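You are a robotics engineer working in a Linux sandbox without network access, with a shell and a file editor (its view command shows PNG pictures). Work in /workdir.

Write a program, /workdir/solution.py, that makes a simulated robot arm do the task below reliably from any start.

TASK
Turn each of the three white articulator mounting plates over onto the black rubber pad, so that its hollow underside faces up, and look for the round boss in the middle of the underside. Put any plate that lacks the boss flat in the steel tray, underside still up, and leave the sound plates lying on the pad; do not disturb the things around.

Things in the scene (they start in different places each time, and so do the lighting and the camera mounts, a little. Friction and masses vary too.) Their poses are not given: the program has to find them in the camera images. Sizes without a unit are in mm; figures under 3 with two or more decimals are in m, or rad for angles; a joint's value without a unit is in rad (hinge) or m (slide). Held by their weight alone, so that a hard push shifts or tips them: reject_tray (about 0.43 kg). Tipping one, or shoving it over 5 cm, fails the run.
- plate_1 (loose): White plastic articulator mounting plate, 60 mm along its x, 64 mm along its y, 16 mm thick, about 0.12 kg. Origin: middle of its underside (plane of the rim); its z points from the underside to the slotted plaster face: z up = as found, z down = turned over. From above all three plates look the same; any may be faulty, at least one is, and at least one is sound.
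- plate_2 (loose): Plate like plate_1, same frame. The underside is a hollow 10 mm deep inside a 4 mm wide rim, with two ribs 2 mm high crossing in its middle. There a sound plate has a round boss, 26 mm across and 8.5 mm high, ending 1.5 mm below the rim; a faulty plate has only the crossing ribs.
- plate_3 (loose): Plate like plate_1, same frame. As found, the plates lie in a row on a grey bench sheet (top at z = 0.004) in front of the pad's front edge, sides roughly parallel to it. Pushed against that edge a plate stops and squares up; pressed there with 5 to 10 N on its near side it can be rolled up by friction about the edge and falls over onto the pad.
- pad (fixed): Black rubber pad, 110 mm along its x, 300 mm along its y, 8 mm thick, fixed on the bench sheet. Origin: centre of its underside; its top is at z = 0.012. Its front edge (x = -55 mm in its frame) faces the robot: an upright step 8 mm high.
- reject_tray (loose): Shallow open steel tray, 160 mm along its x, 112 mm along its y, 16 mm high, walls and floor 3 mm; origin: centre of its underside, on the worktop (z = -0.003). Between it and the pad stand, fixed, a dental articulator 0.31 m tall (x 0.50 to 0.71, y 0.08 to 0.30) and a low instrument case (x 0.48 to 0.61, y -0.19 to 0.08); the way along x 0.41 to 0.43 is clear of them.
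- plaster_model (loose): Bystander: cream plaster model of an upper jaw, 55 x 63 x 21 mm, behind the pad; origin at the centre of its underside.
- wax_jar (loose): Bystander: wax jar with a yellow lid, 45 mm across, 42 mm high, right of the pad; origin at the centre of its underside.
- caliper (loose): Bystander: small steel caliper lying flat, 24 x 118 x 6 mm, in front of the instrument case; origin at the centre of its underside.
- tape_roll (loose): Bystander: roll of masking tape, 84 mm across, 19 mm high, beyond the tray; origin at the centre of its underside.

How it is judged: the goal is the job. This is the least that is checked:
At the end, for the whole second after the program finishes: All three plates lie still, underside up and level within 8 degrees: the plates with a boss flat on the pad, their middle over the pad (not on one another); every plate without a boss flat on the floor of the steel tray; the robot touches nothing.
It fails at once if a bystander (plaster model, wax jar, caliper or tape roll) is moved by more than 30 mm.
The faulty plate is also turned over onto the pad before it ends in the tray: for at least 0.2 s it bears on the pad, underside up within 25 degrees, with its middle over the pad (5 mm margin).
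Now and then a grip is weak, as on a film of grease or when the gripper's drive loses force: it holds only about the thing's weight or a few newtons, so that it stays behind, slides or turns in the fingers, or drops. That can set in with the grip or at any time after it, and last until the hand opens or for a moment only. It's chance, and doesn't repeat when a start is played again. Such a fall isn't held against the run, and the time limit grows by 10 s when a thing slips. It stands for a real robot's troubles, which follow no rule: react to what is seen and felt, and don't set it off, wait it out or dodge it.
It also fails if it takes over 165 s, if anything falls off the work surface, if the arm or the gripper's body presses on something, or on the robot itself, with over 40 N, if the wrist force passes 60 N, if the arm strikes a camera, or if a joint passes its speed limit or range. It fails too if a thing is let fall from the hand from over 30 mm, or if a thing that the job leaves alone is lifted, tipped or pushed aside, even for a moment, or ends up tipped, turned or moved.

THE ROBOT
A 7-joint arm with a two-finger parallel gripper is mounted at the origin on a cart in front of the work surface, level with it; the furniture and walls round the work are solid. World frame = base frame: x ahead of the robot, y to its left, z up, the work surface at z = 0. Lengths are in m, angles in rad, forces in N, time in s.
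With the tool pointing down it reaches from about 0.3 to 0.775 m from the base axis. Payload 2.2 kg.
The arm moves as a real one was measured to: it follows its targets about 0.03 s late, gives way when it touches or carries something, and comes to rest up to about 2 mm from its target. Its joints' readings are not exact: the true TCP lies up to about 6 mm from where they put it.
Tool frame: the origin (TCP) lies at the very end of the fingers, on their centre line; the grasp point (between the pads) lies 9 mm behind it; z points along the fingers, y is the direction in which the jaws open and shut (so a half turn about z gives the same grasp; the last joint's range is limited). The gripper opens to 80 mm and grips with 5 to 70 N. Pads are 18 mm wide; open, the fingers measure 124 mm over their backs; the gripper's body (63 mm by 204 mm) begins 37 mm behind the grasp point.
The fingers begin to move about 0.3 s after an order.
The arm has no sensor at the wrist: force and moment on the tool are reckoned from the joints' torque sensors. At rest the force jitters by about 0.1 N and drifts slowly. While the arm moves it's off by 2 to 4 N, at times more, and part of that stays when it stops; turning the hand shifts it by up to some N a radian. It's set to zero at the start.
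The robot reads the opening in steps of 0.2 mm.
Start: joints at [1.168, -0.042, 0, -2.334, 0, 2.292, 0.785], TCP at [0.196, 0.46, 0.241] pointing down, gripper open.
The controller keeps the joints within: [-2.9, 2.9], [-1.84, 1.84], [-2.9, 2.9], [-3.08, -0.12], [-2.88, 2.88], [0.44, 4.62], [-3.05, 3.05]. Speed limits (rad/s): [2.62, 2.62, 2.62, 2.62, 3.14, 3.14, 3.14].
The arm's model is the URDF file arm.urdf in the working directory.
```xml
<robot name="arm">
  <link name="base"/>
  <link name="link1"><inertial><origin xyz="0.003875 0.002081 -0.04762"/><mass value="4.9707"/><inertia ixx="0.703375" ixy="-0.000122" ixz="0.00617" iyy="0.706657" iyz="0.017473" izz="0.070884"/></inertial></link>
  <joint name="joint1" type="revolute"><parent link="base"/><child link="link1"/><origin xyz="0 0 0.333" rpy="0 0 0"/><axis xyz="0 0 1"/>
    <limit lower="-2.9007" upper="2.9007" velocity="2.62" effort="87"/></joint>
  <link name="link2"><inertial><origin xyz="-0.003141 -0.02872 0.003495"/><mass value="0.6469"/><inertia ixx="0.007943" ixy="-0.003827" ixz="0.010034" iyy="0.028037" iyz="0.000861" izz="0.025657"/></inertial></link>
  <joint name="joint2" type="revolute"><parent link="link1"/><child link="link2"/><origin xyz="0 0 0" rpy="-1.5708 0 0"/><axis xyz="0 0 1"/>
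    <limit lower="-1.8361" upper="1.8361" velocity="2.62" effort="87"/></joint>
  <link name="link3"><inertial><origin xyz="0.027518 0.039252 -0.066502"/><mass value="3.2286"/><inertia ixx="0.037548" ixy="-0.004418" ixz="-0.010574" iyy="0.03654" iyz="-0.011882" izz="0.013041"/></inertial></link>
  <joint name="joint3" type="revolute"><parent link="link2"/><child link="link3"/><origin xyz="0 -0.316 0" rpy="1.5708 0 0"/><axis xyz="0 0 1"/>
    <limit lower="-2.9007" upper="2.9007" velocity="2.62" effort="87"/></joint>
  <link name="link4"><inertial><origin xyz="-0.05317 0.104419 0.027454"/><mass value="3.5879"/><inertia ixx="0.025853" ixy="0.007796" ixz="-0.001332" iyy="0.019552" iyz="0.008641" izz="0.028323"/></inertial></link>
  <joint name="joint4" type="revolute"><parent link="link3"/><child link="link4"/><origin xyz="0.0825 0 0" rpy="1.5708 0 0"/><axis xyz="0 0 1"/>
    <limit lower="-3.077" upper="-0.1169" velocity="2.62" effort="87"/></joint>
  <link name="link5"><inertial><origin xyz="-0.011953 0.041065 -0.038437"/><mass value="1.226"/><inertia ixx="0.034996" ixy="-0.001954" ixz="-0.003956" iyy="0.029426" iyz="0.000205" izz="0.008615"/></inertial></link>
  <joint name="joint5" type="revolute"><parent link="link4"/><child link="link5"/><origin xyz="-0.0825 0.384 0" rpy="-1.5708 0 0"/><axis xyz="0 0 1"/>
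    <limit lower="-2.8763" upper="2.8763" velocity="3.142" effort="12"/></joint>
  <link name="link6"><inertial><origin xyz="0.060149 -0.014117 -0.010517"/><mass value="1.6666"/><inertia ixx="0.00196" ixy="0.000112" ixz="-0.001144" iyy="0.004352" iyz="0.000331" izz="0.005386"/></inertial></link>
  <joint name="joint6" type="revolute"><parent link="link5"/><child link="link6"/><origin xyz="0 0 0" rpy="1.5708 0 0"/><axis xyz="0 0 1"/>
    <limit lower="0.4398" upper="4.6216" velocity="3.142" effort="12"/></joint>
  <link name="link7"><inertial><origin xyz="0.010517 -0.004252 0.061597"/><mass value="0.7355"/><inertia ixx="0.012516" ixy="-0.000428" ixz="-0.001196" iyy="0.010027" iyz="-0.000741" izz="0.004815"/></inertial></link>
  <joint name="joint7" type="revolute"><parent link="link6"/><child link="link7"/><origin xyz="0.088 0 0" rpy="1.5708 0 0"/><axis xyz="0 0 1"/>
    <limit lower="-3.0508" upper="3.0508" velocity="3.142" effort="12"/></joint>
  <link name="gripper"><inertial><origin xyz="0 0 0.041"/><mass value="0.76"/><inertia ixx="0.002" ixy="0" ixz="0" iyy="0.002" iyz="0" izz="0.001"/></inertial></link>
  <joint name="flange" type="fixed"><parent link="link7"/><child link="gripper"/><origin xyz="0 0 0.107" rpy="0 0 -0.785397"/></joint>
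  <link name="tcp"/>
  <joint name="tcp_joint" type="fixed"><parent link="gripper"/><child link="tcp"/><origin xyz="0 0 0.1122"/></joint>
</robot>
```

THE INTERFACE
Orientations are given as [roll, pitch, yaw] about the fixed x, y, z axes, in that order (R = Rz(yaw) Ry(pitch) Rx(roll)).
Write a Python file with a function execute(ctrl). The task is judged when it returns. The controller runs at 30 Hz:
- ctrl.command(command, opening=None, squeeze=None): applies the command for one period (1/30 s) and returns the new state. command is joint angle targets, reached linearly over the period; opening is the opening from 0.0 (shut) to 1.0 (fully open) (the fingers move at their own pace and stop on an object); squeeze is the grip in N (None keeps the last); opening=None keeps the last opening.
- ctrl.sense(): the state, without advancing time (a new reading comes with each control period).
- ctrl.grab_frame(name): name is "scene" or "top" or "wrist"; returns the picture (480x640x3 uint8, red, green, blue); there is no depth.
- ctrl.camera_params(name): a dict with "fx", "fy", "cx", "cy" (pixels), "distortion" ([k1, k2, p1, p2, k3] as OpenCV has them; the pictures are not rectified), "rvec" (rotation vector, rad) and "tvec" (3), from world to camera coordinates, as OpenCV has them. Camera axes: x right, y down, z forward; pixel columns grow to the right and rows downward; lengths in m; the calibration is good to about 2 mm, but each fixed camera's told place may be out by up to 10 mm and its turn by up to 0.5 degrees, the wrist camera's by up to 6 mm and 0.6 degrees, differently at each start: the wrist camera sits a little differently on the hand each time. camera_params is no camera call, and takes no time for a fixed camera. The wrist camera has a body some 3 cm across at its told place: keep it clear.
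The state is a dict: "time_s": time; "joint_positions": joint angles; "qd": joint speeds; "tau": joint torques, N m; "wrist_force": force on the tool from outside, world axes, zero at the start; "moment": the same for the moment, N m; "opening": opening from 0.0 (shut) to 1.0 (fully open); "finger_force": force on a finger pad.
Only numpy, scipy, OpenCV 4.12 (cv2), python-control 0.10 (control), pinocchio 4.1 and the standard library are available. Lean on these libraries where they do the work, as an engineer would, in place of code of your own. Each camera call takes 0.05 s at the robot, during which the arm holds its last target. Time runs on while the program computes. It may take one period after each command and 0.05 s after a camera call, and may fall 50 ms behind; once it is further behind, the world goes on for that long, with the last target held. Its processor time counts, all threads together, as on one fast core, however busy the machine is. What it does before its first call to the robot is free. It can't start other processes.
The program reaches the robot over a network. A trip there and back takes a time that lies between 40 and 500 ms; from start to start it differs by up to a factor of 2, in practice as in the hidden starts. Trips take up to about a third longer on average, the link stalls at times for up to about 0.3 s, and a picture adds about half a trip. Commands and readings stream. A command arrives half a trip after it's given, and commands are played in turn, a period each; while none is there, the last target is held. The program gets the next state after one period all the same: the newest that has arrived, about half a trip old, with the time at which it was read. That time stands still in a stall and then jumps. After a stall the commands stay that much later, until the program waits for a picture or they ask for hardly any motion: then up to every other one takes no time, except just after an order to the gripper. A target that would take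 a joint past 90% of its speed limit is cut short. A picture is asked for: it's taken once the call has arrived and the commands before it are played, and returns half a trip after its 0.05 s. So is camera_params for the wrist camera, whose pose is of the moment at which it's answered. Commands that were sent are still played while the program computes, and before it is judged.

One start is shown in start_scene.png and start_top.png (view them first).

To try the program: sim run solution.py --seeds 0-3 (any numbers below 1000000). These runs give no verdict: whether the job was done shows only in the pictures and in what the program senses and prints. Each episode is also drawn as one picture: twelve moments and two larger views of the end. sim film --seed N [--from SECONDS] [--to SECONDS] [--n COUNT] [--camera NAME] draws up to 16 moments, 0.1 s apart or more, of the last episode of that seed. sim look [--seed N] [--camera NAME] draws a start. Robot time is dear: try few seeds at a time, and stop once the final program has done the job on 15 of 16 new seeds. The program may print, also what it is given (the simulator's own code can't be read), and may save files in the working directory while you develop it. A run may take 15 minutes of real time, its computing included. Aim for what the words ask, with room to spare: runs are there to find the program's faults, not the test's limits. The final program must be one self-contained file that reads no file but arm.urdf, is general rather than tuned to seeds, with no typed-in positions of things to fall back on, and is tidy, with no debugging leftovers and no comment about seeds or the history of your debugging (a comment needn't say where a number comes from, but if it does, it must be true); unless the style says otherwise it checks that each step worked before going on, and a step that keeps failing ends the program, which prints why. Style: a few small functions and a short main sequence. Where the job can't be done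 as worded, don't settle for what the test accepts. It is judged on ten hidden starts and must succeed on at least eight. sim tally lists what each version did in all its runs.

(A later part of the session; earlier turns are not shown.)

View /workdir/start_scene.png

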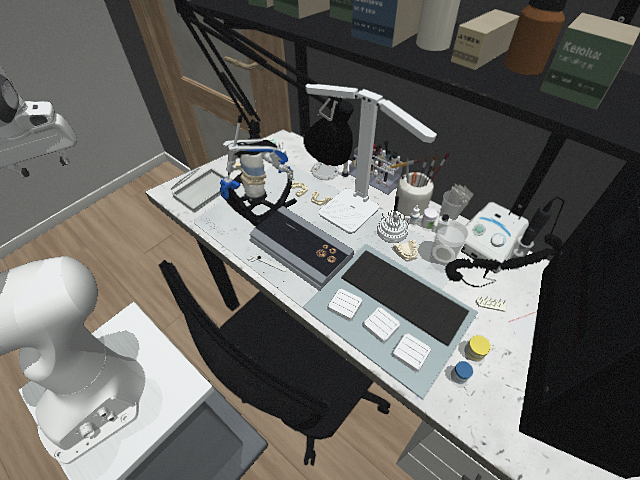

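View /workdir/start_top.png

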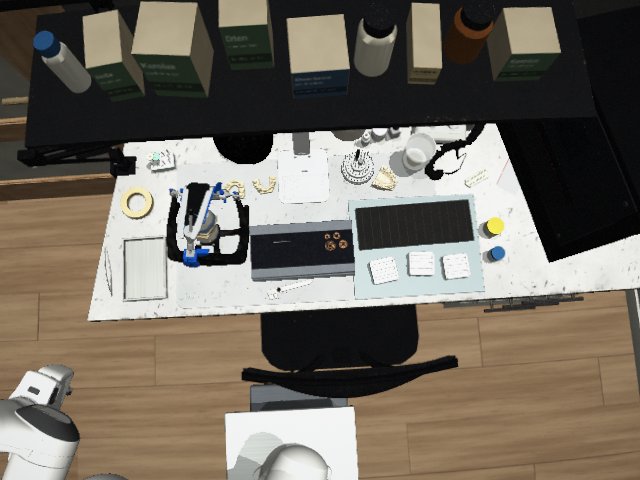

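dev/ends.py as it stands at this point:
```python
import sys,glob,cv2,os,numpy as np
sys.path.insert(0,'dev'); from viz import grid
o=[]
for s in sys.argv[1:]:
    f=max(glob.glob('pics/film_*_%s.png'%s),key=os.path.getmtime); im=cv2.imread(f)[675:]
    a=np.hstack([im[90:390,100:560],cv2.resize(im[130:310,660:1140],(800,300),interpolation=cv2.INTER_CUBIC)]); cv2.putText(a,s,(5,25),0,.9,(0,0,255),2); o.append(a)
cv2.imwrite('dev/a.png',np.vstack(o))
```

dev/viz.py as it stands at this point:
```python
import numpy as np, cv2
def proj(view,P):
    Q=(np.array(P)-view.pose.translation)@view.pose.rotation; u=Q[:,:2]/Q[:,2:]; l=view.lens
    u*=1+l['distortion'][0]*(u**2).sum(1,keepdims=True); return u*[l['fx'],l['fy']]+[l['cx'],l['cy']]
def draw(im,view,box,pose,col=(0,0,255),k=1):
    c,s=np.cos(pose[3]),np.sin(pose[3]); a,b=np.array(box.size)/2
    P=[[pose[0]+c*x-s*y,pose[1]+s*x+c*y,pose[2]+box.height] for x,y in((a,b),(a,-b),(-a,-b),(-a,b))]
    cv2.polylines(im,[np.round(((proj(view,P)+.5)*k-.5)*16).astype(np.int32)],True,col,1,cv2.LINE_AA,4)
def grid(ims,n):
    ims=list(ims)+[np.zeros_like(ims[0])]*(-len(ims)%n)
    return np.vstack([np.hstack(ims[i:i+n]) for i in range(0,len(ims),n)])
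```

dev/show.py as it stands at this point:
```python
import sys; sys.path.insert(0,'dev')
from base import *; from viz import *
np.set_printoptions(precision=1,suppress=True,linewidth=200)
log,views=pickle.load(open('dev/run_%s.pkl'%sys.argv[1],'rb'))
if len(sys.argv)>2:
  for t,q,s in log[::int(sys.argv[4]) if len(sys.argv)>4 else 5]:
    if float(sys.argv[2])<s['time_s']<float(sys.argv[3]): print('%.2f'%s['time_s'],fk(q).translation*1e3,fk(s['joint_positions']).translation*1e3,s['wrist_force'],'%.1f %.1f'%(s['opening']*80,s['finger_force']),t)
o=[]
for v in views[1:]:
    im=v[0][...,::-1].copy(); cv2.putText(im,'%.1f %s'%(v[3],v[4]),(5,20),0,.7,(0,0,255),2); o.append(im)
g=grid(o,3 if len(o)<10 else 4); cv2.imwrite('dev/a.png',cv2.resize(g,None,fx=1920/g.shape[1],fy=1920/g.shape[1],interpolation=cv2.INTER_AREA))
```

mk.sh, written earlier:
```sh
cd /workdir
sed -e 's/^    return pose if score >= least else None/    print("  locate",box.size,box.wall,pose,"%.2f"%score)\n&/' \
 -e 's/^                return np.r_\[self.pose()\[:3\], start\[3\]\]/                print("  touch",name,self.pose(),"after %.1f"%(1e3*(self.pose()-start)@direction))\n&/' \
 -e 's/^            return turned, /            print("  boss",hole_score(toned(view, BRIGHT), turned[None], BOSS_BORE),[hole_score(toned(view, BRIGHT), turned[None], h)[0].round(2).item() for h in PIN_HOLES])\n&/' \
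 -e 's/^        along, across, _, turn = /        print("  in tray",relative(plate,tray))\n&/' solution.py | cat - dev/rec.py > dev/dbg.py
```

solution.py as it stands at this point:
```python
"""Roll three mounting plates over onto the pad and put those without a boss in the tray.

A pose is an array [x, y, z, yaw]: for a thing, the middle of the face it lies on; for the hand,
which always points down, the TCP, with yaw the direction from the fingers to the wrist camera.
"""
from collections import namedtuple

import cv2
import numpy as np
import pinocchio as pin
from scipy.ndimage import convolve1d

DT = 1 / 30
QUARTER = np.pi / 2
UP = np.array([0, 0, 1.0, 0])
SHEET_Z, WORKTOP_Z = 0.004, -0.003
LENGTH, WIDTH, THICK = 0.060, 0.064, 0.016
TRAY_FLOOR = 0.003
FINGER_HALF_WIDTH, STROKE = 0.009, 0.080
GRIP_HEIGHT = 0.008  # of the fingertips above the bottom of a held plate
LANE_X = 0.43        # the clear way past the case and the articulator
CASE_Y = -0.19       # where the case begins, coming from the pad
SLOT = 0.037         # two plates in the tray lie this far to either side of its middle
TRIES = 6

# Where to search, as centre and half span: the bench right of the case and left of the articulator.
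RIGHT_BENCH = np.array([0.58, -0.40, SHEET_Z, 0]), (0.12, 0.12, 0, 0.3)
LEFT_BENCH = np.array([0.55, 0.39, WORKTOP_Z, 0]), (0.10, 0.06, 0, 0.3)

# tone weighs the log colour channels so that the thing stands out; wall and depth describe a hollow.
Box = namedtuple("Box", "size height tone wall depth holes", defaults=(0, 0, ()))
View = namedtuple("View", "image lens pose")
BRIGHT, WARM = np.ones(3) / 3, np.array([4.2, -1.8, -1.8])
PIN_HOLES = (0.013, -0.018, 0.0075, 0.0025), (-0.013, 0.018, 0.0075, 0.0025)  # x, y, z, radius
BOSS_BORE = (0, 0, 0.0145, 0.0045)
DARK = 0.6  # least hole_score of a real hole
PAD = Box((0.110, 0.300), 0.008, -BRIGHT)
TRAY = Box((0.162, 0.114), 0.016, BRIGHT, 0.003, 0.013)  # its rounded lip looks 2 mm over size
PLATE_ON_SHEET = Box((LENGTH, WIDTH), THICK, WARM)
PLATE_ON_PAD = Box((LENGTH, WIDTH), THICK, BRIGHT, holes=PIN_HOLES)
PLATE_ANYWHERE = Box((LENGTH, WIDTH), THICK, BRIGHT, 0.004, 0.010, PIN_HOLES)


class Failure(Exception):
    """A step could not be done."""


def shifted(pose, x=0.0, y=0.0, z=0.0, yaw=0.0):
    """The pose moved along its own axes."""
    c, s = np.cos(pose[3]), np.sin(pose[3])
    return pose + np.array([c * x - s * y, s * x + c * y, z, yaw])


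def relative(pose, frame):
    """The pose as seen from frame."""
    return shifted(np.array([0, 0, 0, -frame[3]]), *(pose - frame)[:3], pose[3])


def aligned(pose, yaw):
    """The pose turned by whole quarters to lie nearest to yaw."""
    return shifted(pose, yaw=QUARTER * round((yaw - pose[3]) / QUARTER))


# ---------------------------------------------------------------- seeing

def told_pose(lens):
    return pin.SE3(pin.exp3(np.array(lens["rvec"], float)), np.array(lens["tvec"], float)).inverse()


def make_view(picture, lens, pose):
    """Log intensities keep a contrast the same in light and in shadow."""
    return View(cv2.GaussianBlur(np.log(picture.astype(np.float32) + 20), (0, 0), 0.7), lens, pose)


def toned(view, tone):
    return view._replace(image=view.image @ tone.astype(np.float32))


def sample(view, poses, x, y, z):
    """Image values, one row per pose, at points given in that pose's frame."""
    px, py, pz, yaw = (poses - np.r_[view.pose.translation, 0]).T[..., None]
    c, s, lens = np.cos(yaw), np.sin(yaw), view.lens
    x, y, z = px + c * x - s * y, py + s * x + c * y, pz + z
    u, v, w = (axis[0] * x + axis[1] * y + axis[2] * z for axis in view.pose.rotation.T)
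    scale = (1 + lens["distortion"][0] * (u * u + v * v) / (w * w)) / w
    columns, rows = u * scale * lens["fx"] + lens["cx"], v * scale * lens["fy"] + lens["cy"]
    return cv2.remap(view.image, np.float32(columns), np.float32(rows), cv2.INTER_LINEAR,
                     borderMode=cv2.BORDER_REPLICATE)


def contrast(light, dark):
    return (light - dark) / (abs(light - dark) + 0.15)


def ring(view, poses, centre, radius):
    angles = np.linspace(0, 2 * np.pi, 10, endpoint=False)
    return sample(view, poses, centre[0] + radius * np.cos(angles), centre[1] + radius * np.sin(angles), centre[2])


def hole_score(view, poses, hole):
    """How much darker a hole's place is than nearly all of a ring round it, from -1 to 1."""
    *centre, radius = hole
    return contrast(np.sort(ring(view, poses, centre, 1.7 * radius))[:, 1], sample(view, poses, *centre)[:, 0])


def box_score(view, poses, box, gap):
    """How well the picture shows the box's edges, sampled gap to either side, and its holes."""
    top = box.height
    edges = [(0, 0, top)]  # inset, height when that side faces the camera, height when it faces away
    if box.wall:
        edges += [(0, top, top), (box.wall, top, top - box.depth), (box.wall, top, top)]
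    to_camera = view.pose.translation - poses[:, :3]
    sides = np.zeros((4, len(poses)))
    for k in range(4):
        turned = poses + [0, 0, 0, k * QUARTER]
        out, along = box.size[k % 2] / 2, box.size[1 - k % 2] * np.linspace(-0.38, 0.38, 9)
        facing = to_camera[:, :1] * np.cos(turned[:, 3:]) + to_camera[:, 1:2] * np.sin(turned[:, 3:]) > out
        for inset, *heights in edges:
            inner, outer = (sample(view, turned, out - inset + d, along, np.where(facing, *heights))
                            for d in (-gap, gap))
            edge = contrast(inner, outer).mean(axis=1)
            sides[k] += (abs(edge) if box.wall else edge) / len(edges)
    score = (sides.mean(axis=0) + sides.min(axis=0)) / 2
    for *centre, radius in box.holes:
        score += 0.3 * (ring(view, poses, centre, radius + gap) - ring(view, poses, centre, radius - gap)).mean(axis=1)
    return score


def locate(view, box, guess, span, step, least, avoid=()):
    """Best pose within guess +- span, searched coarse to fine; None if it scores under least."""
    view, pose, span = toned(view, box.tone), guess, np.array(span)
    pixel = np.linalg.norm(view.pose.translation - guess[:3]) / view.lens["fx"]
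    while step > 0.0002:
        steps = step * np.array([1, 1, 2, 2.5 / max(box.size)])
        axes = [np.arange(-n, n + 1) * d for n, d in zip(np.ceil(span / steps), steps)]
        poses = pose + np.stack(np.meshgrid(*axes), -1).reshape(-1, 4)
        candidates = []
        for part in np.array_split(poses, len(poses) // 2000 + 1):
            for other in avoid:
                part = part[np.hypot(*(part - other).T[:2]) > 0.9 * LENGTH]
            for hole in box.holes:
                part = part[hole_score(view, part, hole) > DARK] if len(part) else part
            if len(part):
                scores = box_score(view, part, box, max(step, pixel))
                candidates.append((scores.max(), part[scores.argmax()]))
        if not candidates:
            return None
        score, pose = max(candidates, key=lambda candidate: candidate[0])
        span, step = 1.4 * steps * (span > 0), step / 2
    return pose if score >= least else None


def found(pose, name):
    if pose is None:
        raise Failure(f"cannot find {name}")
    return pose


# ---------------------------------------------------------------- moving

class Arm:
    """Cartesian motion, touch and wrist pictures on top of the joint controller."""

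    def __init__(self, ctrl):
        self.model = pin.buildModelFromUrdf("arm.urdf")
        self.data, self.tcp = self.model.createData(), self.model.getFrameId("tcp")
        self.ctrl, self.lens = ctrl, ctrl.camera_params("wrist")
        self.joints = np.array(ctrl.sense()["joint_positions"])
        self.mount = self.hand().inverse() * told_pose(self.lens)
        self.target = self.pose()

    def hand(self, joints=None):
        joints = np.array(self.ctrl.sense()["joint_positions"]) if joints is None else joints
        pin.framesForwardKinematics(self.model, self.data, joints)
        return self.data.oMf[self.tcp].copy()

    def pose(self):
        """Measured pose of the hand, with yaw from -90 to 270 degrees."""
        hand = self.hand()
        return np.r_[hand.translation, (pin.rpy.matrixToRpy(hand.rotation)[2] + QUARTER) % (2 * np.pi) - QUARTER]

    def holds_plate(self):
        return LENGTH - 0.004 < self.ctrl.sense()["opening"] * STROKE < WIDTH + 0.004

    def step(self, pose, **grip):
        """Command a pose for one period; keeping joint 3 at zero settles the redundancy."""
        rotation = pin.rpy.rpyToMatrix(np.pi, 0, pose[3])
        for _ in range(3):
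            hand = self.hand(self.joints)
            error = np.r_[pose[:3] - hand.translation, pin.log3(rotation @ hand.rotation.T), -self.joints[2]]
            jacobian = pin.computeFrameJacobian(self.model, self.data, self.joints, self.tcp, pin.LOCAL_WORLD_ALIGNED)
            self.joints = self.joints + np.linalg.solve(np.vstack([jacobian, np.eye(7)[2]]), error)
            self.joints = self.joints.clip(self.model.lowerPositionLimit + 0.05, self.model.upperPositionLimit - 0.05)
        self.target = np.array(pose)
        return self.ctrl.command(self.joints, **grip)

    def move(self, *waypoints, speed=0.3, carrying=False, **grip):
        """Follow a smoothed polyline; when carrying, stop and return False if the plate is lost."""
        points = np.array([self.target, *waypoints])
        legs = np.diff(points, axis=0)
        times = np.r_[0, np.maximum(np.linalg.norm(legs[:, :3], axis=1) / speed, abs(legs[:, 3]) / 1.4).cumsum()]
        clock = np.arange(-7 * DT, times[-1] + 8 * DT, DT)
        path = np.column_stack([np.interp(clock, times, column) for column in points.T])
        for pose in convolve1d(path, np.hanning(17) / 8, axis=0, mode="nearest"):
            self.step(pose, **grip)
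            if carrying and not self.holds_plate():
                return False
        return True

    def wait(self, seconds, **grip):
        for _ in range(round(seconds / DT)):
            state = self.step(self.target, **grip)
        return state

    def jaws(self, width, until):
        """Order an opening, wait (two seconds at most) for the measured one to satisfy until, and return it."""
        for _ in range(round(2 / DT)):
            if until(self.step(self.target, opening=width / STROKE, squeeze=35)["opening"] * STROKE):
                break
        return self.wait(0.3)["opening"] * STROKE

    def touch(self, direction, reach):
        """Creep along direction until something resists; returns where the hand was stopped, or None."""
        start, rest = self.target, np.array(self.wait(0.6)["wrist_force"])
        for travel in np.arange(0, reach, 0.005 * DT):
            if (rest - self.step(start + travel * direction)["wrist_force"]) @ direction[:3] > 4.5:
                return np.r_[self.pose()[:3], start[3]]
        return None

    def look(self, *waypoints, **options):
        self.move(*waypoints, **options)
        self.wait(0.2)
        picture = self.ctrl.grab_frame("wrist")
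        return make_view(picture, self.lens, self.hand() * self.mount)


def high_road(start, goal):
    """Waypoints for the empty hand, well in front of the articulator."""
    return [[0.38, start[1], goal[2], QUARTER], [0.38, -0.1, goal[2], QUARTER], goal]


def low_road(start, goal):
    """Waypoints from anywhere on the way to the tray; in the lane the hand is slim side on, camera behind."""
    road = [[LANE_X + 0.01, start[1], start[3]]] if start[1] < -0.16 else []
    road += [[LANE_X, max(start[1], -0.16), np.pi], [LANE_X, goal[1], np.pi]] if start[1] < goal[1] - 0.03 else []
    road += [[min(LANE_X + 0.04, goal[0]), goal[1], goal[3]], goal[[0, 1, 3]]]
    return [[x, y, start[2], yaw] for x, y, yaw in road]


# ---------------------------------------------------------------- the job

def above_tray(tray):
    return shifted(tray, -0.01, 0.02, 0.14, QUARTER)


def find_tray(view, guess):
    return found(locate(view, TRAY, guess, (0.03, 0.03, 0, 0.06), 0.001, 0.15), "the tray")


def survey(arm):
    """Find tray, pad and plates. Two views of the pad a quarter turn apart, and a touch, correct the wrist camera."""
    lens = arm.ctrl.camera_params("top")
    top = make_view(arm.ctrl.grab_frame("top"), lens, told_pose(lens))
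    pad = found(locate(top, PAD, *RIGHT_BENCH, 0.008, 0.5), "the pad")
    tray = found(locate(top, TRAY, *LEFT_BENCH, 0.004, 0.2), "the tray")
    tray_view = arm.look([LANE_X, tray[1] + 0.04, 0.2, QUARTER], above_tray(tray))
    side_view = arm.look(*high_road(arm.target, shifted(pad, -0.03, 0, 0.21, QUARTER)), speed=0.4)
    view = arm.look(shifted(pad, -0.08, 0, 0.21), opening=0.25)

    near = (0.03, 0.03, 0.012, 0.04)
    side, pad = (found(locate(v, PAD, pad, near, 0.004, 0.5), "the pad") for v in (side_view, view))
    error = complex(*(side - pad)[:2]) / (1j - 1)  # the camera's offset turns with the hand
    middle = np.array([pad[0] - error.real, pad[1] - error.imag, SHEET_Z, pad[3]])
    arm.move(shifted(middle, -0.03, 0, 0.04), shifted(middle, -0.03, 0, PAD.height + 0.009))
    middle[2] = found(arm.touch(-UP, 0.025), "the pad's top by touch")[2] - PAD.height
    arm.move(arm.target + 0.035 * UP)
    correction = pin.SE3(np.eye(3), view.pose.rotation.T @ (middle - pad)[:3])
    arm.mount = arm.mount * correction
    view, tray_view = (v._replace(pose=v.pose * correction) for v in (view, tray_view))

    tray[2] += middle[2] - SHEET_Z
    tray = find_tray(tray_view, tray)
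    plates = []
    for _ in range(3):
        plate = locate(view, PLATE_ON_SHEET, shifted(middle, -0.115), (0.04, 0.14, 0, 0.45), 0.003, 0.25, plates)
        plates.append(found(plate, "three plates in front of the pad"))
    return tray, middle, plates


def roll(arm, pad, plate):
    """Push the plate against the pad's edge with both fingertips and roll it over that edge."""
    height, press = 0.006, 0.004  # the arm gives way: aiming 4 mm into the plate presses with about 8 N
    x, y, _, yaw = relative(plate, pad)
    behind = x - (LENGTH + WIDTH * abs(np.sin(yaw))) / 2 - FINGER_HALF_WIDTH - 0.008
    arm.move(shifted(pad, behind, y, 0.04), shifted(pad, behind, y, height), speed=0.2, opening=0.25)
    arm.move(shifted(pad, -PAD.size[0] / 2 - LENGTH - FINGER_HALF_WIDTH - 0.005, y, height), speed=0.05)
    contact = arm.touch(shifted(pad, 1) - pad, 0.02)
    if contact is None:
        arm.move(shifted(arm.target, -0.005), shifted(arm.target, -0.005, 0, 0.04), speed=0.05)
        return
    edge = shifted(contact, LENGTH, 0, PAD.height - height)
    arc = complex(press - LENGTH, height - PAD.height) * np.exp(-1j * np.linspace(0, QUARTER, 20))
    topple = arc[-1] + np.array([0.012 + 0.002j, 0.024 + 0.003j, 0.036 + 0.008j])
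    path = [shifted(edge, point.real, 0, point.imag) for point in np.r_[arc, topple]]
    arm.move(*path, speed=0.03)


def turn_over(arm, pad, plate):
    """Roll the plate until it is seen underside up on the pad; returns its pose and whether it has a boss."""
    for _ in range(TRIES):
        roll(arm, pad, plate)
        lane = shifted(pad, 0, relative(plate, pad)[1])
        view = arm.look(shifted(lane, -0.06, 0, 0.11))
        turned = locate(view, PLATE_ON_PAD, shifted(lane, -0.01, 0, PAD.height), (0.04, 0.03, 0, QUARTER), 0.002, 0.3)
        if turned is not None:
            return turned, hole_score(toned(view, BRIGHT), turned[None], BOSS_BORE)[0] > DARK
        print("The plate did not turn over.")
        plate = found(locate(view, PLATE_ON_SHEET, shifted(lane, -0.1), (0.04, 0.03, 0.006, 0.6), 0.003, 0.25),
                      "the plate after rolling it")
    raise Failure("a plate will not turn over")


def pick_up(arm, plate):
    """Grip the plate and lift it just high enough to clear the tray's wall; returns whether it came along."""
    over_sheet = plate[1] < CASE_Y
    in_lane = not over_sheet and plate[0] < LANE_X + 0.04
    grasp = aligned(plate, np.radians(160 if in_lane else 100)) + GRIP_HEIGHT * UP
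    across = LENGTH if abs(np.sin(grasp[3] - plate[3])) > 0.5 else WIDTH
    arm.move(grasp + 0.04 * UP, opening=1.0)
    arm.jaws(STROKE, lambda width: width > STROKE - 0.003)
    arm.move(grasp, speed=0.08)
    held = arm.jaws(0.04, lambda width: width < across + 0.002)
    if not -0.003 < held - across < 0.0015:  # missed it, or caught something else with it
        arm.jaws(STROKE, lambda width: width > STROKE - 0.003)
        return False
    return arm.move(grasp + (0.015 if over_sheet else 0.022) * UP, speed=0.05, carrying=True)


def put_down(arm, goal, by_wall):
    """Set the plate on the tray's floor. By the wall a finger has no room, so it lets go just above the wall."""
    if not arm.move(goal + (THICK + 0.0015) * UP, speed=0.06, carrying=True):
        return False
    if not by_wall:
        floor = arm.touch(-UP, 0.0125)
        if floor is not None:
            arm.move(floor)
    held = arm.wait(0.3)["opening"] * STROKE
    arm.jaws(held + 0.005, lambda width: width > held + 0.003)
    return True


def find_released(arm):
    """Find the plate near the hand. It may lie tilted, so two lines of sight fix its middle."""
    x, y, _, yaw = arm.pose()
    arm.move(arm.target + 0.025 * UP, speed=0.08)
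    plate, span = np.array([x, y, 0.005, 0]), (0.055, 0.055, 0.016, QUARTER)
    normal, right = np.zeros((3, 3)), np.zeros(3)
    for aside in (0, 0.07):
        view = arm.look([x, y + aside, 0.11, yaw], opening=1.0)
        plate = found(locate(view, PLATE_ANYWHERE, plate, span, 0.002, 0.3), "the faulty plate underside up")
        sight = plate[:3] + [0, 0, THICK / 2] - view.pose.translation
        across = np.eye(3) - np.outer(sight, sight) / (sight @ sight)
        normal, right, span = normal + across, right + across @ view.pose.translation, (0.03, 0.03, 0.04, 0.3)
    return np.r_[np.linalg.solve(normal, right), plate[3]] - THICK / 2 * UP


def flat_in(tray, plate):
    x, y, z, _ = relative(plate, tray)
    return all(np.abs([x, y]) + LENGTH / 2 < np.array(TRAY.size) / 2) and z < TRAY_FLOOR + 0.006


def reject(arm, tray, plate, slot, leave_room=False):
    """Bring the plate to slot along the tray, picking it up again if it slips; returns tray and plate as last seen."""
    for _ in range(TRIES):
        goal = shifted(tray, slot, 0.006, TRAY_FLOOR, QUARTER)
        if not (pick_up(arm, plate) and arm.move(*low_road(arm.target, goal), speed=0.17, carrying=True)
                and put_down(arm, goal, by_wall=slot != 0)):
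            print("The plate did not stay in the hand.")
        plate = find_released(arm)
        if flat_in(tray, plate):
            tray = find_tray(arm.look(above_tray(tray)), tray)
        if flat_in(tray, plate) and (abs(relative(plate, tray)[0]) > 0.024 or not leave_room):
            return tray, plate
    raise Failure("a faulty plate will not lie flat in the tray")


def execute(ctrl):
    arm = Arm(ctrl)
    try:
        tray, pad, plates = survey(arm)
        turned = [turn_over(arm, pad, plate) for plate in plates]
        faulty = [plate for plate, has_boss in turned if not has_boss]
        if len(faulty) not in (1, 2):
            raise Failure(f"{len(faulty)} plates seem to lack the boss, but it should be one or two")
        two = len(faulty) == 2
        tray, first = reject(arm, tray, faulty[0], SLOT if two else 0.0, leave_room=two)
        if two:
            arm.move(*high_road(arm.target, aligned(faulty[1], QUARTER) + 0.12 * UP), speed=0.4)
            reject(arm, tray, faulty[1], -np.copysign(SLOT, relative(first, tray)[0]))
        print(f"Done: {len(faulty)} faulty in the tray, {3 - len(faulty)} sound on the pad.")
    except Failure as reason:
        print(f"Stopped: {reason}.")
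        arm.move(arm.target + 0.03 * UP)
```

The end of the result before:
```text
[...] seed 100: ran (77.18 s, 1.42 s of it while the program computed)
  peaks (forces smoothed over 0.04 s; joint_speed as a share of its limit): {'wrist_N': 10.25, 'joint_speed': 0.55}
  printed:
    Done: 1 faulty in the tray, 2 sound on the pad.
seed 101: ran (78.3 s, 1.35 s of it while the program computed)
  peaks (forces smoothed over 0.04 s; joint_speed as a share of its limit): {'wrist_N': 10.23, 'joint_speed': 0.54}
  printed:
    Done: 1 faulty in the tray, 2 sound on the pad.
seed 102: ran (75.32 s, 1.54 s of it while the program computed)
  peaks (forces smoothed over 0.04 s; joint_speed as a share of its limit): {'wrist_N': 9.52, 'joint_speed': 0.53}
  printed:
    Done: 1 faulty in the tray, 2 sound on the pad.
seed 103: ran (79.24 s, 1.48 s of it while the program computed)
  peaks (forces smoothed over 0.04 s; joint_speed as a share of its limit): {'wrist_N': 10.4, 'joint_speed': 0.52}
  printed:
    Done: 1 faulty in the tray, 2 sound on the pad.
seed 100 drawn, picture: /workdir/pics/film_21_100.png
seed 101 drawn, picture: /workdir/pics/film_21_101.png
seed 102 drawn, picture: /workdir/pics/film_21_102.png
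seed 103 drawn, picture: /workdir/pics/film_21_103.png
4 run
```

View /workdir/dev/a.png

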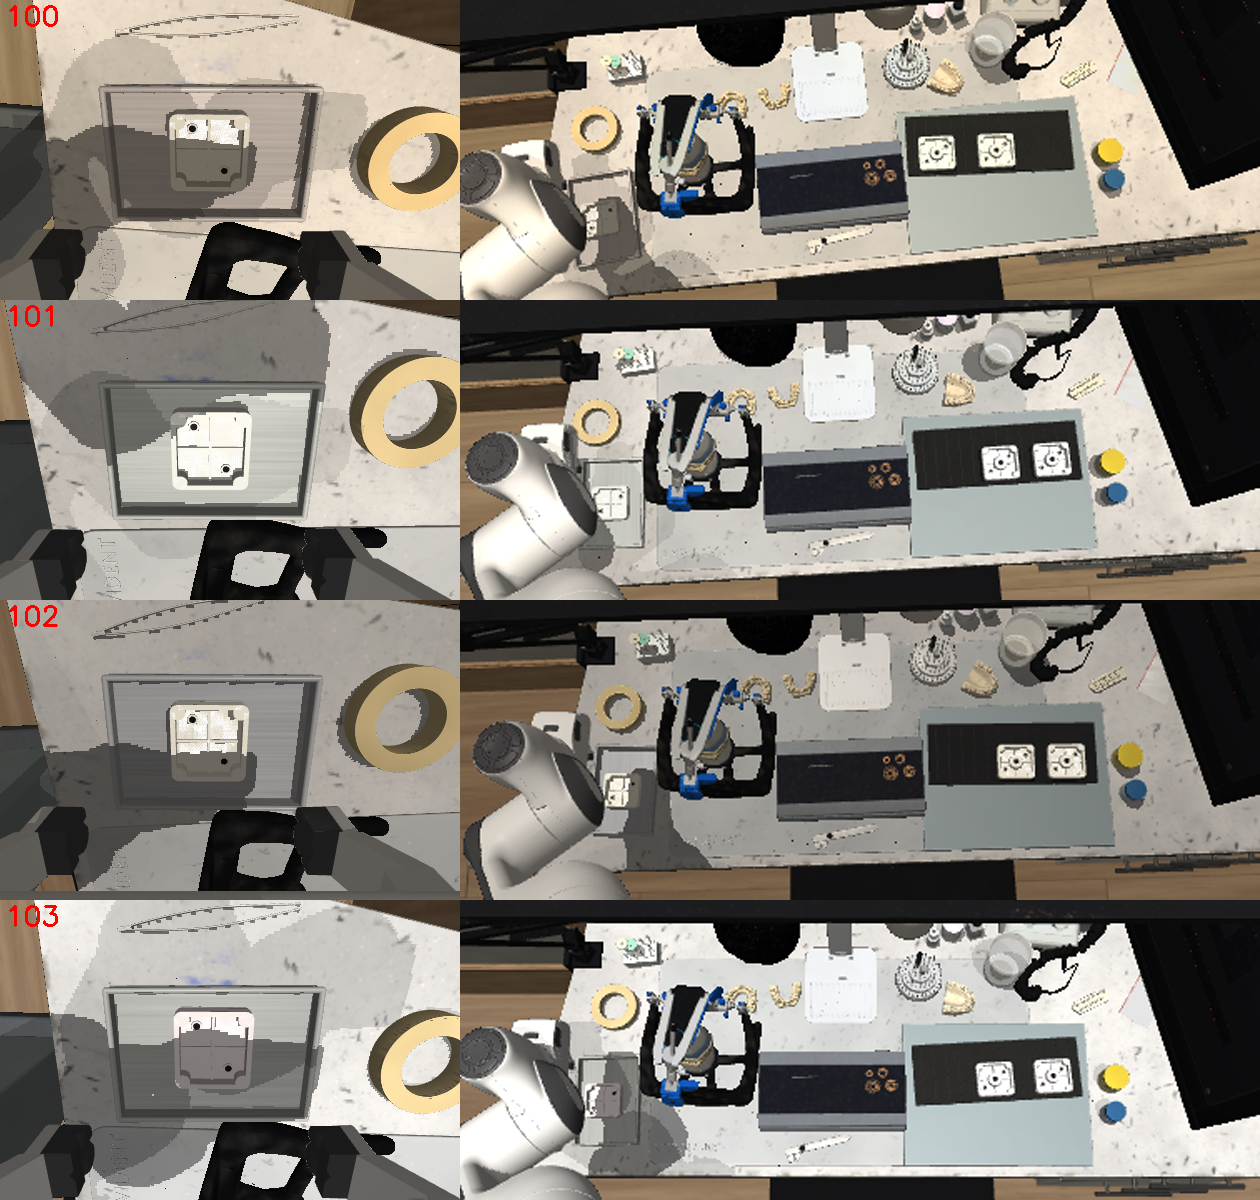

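```bash
cd /workdir; sim run solution.py --seeds 104-109 | grep -v drawn; python3 dev/ends.py 104 105 106 107 108 109
```

View /workdir/dev/a.png

```text
seed 104: ran (74.73 s, 1.33 s of it while the program computed)
  peaks (forces smoothed over 0.04 s; joint_speed as a share of its limit): {'wrist_N': 11.43, 'joint_speed': 0.52}
  printed:
    Done: 1 faulty in the tray, 2 sound on the pad.
seed 105: ran (77.66 s, 1.46 s of it while the program computed)
  peaks (forces smoothed over 0.04 s; joint_speed as a share of its limit): {'wrist_N': 11.28, 'joint_speed': 0.54}
  printed:
    Done: 1 faulty in the tray, 2 sound on the pad.
seed 106: ran (78.83 s, 1.38 s of it while the program computed)
  peaks (forces smoothed over 0.04 s; joint_speed as a share of its limit): {'wrist_N': 10.68, 'joint_speed': 0.52}
  printed:
    Done: 1 faulty in the tray, 2 sound on the pad.
seed 107: ran (79.35 s, 1.5 s of it while the program computed)
  peaks (forces smoothed over 0.04 s; joint_speed as a share of its limit): {'wrist_N': 11.71, 'joint_speed': 0.54}
  printed:
    Done: 1 faulty in the tray, 2 sound on the pad.
seed 108: ran (78.79 s, 1.43 s of it while the program computed)
  peaks (forces smoothed over 0.04 s; joint_speed as a share of its limit): {'wrist_N': 10.18, 'joint_speed': 0.55}
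  printed:
    Done: 1 faulty in the tray, 2 sound on the pad.
seed 109: ran (76.13 s, 1.5 s of it while the program computed)
  peaks (forces smoothed over 0.04 s; joint_speed as a share of its limit): {'wrist_N': 12.98, 'joint_speed': 0.53}
  printed:
    Done: 1 faulty in the tray, 2 sound on the pad.
6 run
```

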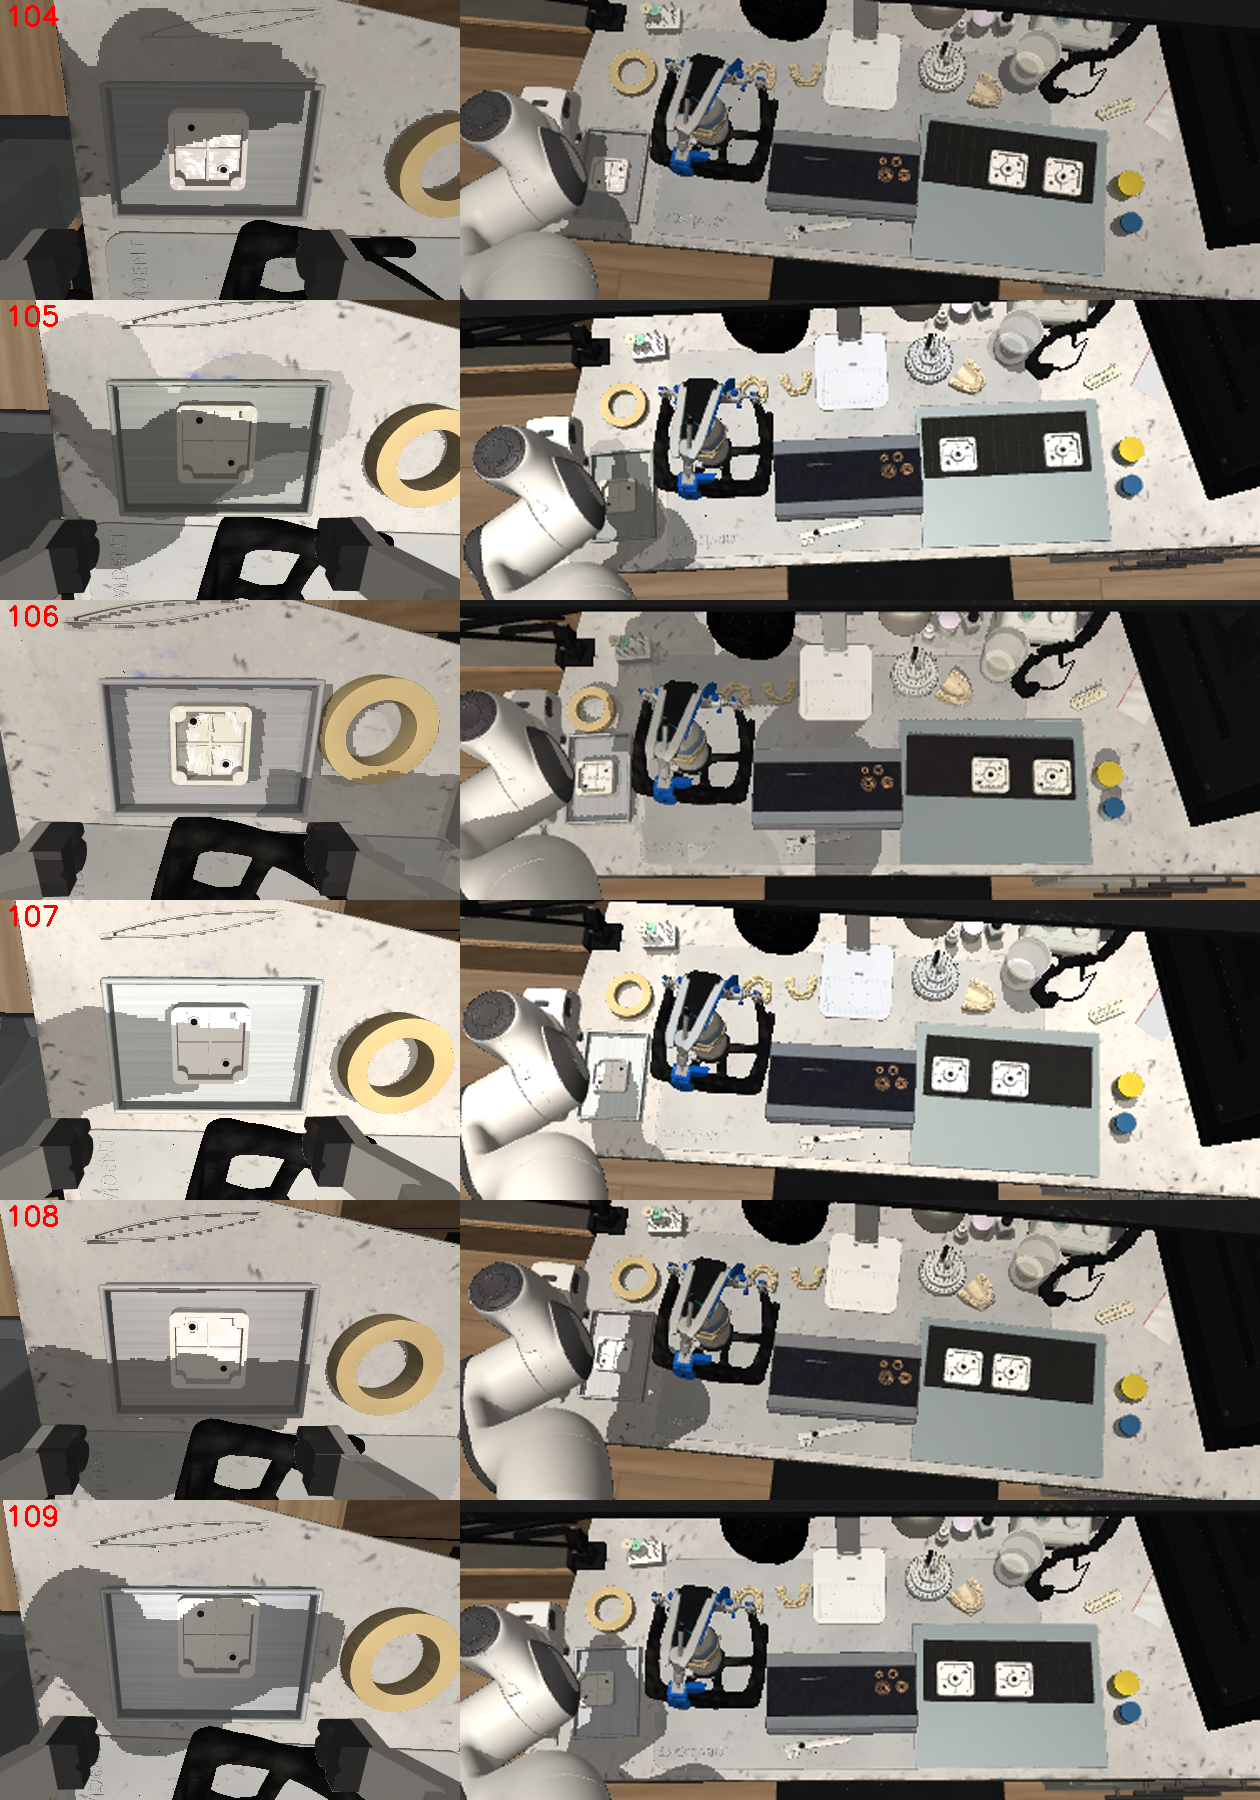

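```bash
cd /workdir; f=$(sim film --seed 109 --from 55 --to 69 --n 12 --camera wrist | grep -o '/workdir.*png'); cp $f dev/b.png; sim look --seed 106 --camera top
```

View /workdir/dev/b.png

View /workdir/pics/look_106.png

```text
picture: /workdir/pics/look_2.png
```

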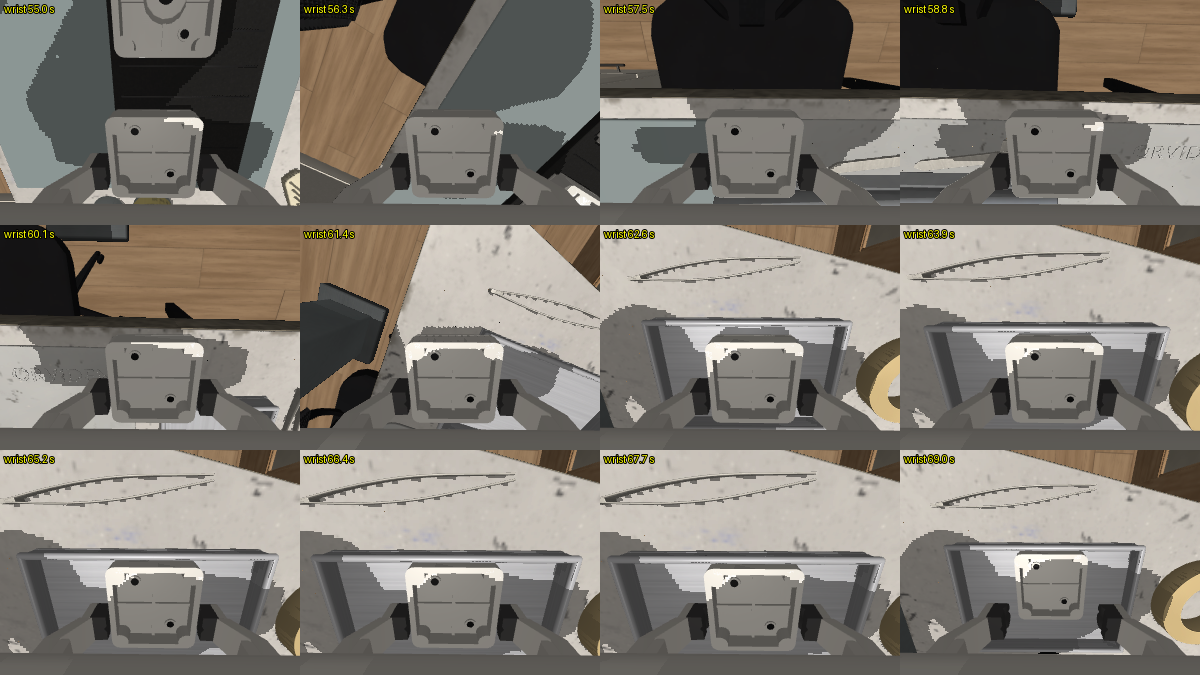

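```text
The path /workdir/pics/look_106.png does not exist. Please provide a valid path.
```

View /workdir/pics/look_2.png

```bash
cd /workdir; sh dev/mk.sh; n=$(wc -l < dev/rec.py); (head -n -$n dev/dbg.py; printf '\ndef execute(ctrl):\n    a=Arm(ctrl); m=a.mount.copy(); survey(a); print((m.inverse()*a.mount).translation)\n'; cat dev/rec.py) > dev/dbgs.py; sim run dev/dbgs.py --seeds 109-109; ls -t dev/run_*
```

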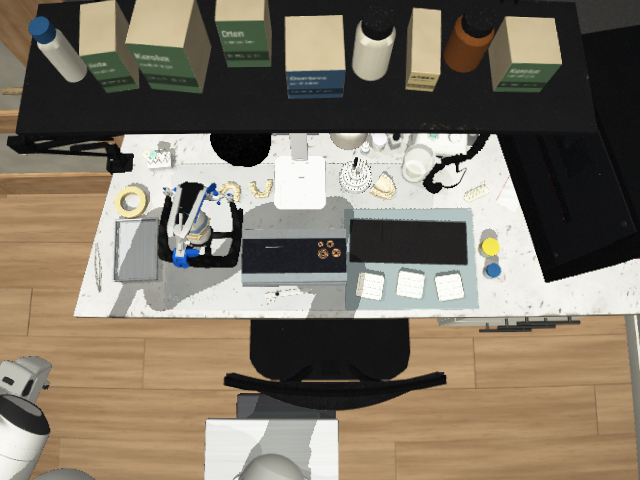

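```text
seed 109: ran (17.32 s, 0.5 s of it while the program computed)
  peaks (forces smoothed over 0.04 s; joint_speed as a share of its limit): {'wrist_N': 8.24, 'joint_speed': 0.52}
  printed:
    1.1   locate (0.11, 0.3) 0 [ 0.5795 -0.3623  0.004  -0.0104] 0.87
    1.3   locate (0.162, 0.114) 0.003 [ 0.541   0.345  -0.003   0.0463] 0.61
    10.7   locate (0.11, 0.3) 0 [ 0.5873 -0.3645  0.001  -0.0333] 0.58
    10.7   locate (0.11, 0.3) 0 [ 0.5835 -0.3608  0.005  -0.0333] 0.86
    14.8   touch [ 0.5563 -0.3587  0.0134 -0.0312] after 7.6
    15.7   locate (0.162, 0.114) 0.003 [ 0.5575  0.3658 -0.0016  0.0231] 0.45
    15.7   locate (0.06, 0.064) 0 [ 0.4701 -0.3588  0.0054  0.1132] 0.68
    15.7   locate (0.06, 0.064) 0 [ 0.4798 -0.4589  0.0054  0.0985] 0.56
    15.8   locate (0.06, 0.064) 0 [ 0.4802 -0.2572  0.0054  0.0985] 0.64
    15.8 [-0.     -0.0034 -0.0016]
    15.8 end, log 1558
seed 109 drawn, picture: /workdir/pics/film_28_109.png
1 run
dev/run_1558.pkl
dev/run_1178.pkl
dev/run_3327.pkl
dev/run_3722.pkl
dev/run_6854.pkl
dev/run_2823.pkl
dev/run_6617.pkl
```

```bash
cd /workdir; cat > dev/t6.py <<'E'
import sys; sys.path[:0]=['.','dev']
from solution import *; import pickle; from viz import *
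log,views=pickle.load(open('dev/run_1558.pkl','rb')); o=[]
for i,B,r in((1,TRAY,[0.5575,0.3658-.0037,-0.002,0.0231]),(2,PAD,[0.5873,-0.3645,0.001,-0.0333])):
    p,l,H,t,_=views[i]; v=make_view(p,l,pin.SE3(H)); im=cv2.resize(p[...,::-1],None,fx=2,fy=2,interpolation=cv2.INTER_CUBIC); draw(im,v,B,np.array(r),k=2); o.append(im[:,200:1100])
cv2.imwrite('dev/a.png',grid(o,2))
E
python3 dev/t6.py
```

View /workdir/dev/a.png

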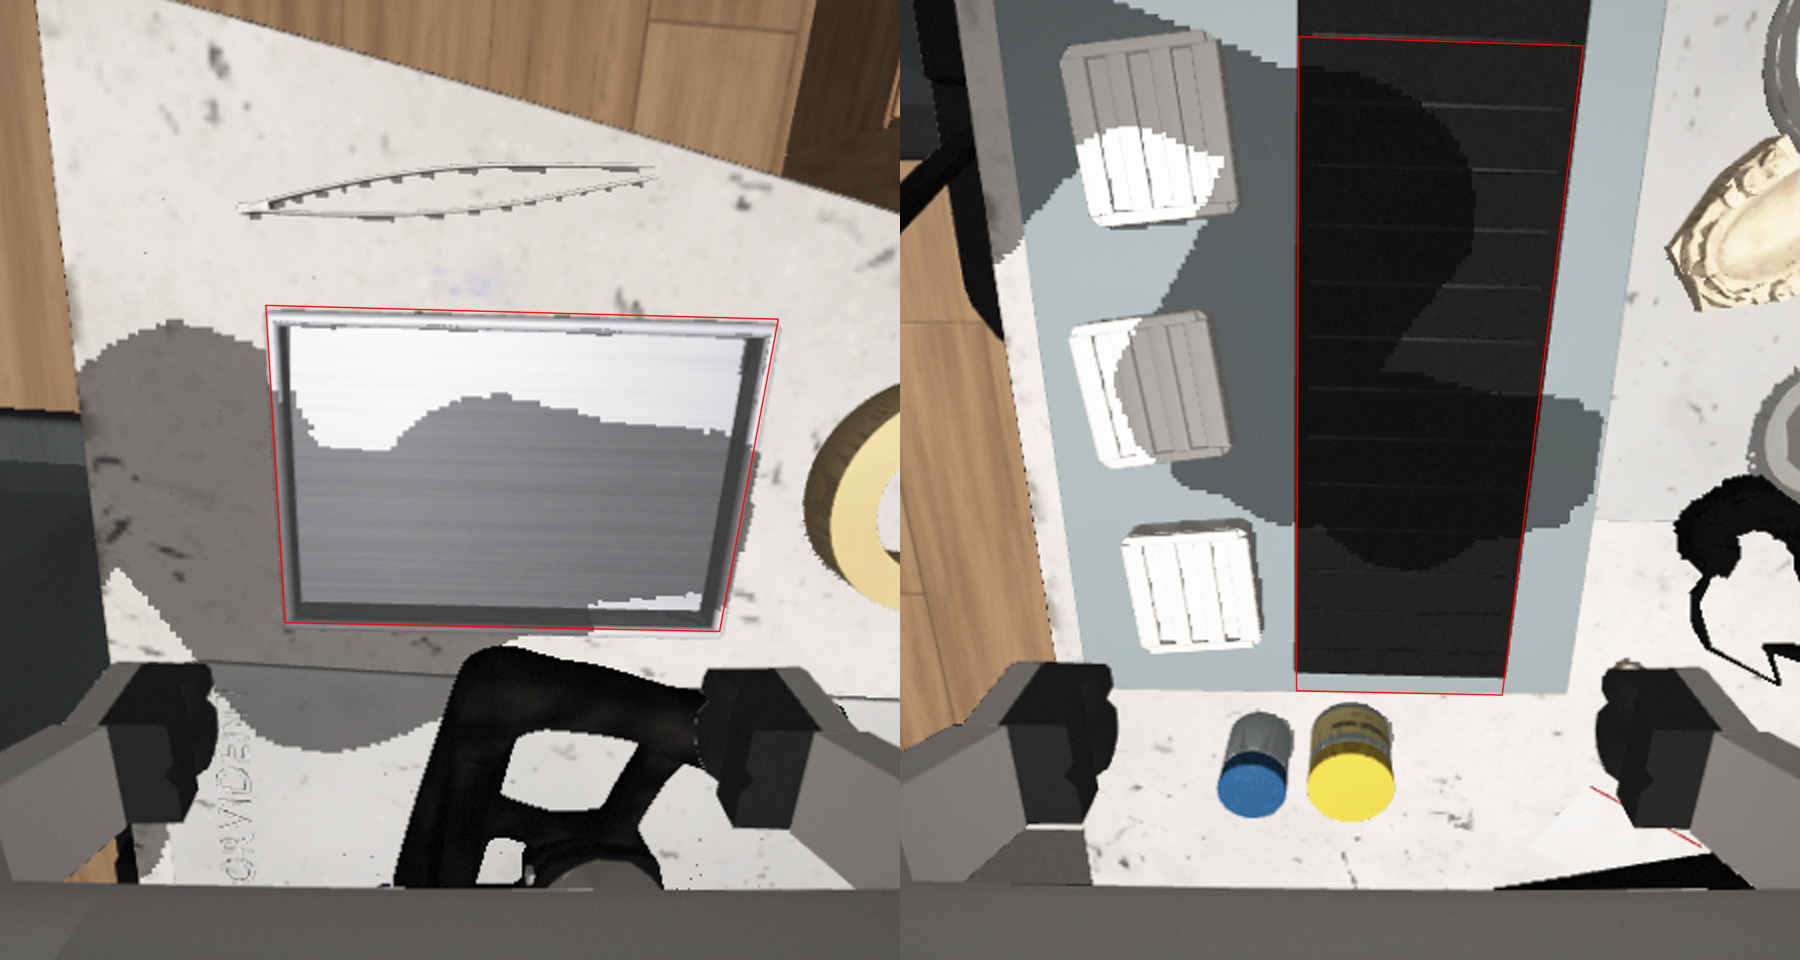

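```bash
cd /workdir; sed -i 's/shifted(pad, -0.03, 0, 0.21, QUARTER)/shifted(pad, -0.03, 0.04, 0.21, QUARTER)/; s/shifted(pad, -0.08, 0, 0.21)/shifted(pad, -0.065, 0, 0.21)/; s/near, 0.004, 0.5)/near, 0.004, 0.68)/' solution.py; sh dev/mk.sh; n=$(wc -l < dev/rec.py); (head -n -$n dev/dbg.py; printf '\ndef execute(ctrl):\n    a=Arm(ctrl); m=a.mount.copy(); survey(a); print((m.inverse()*a.mount).translation)\n'; cat dev/rec.py) > dev/dbgs.py; sim run dev/dbgs.py --seeds 109-109; python3 dev/show.py 1558
```

View /workdir/dev/a.png

```text
seed 109: ran (17.22 s, 0.52 s of it while the program computed)
  peaks (forces smoothed over 0.04 s; joint_speed as a share of its limit): {'wrist_N': 8.1, 'joint_speed': 0.51}
  printed:
    1.1   locate (0.11, 0.3) 0 [ 0.5795 -0.3623  0.004  -0.0104] 0.87
    1.3   locate (0.162, 0.114) 0.003 [ 0.541   0.345  -0.003   0.0463] 0.61
    10.6   locate (0.11, 0.3) 0 [ 0.587  -0.3503  0.005  -0.0333] 0.84
    10.7   locate (0.11, 0.3) 0 [ 0.5835 -0.3605  0.005  -0.0354] 0.85
    14.7   touch [ 0.5492 -0.3516  0.0133 -0.0333] after 7.7
    15.6   locate (0.162, 0.114) 0.003 [ 0.551   0.3583 -0.0017  0.0231] 0.45
    15.6   locate (0.06, 0.064) 0 [ 0.4629 -0.3518  0.0053  0.1111] 0.67
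    15.6   locate (0.06, 0.064) 0 [ 0.4723 -0.4519  0.0053  0.0964] 0.59
    15.7   locate (0.06, 0.064) 0 [ 0.4731 -0.2502  0.0053  0.0964] 0.64
    15.7 [-0.0068  0.0033  0.0009]
    15.7 end, log 1558
seed 109 drawn, picture: /workdir/pics/film_29_109.png
1 run
```

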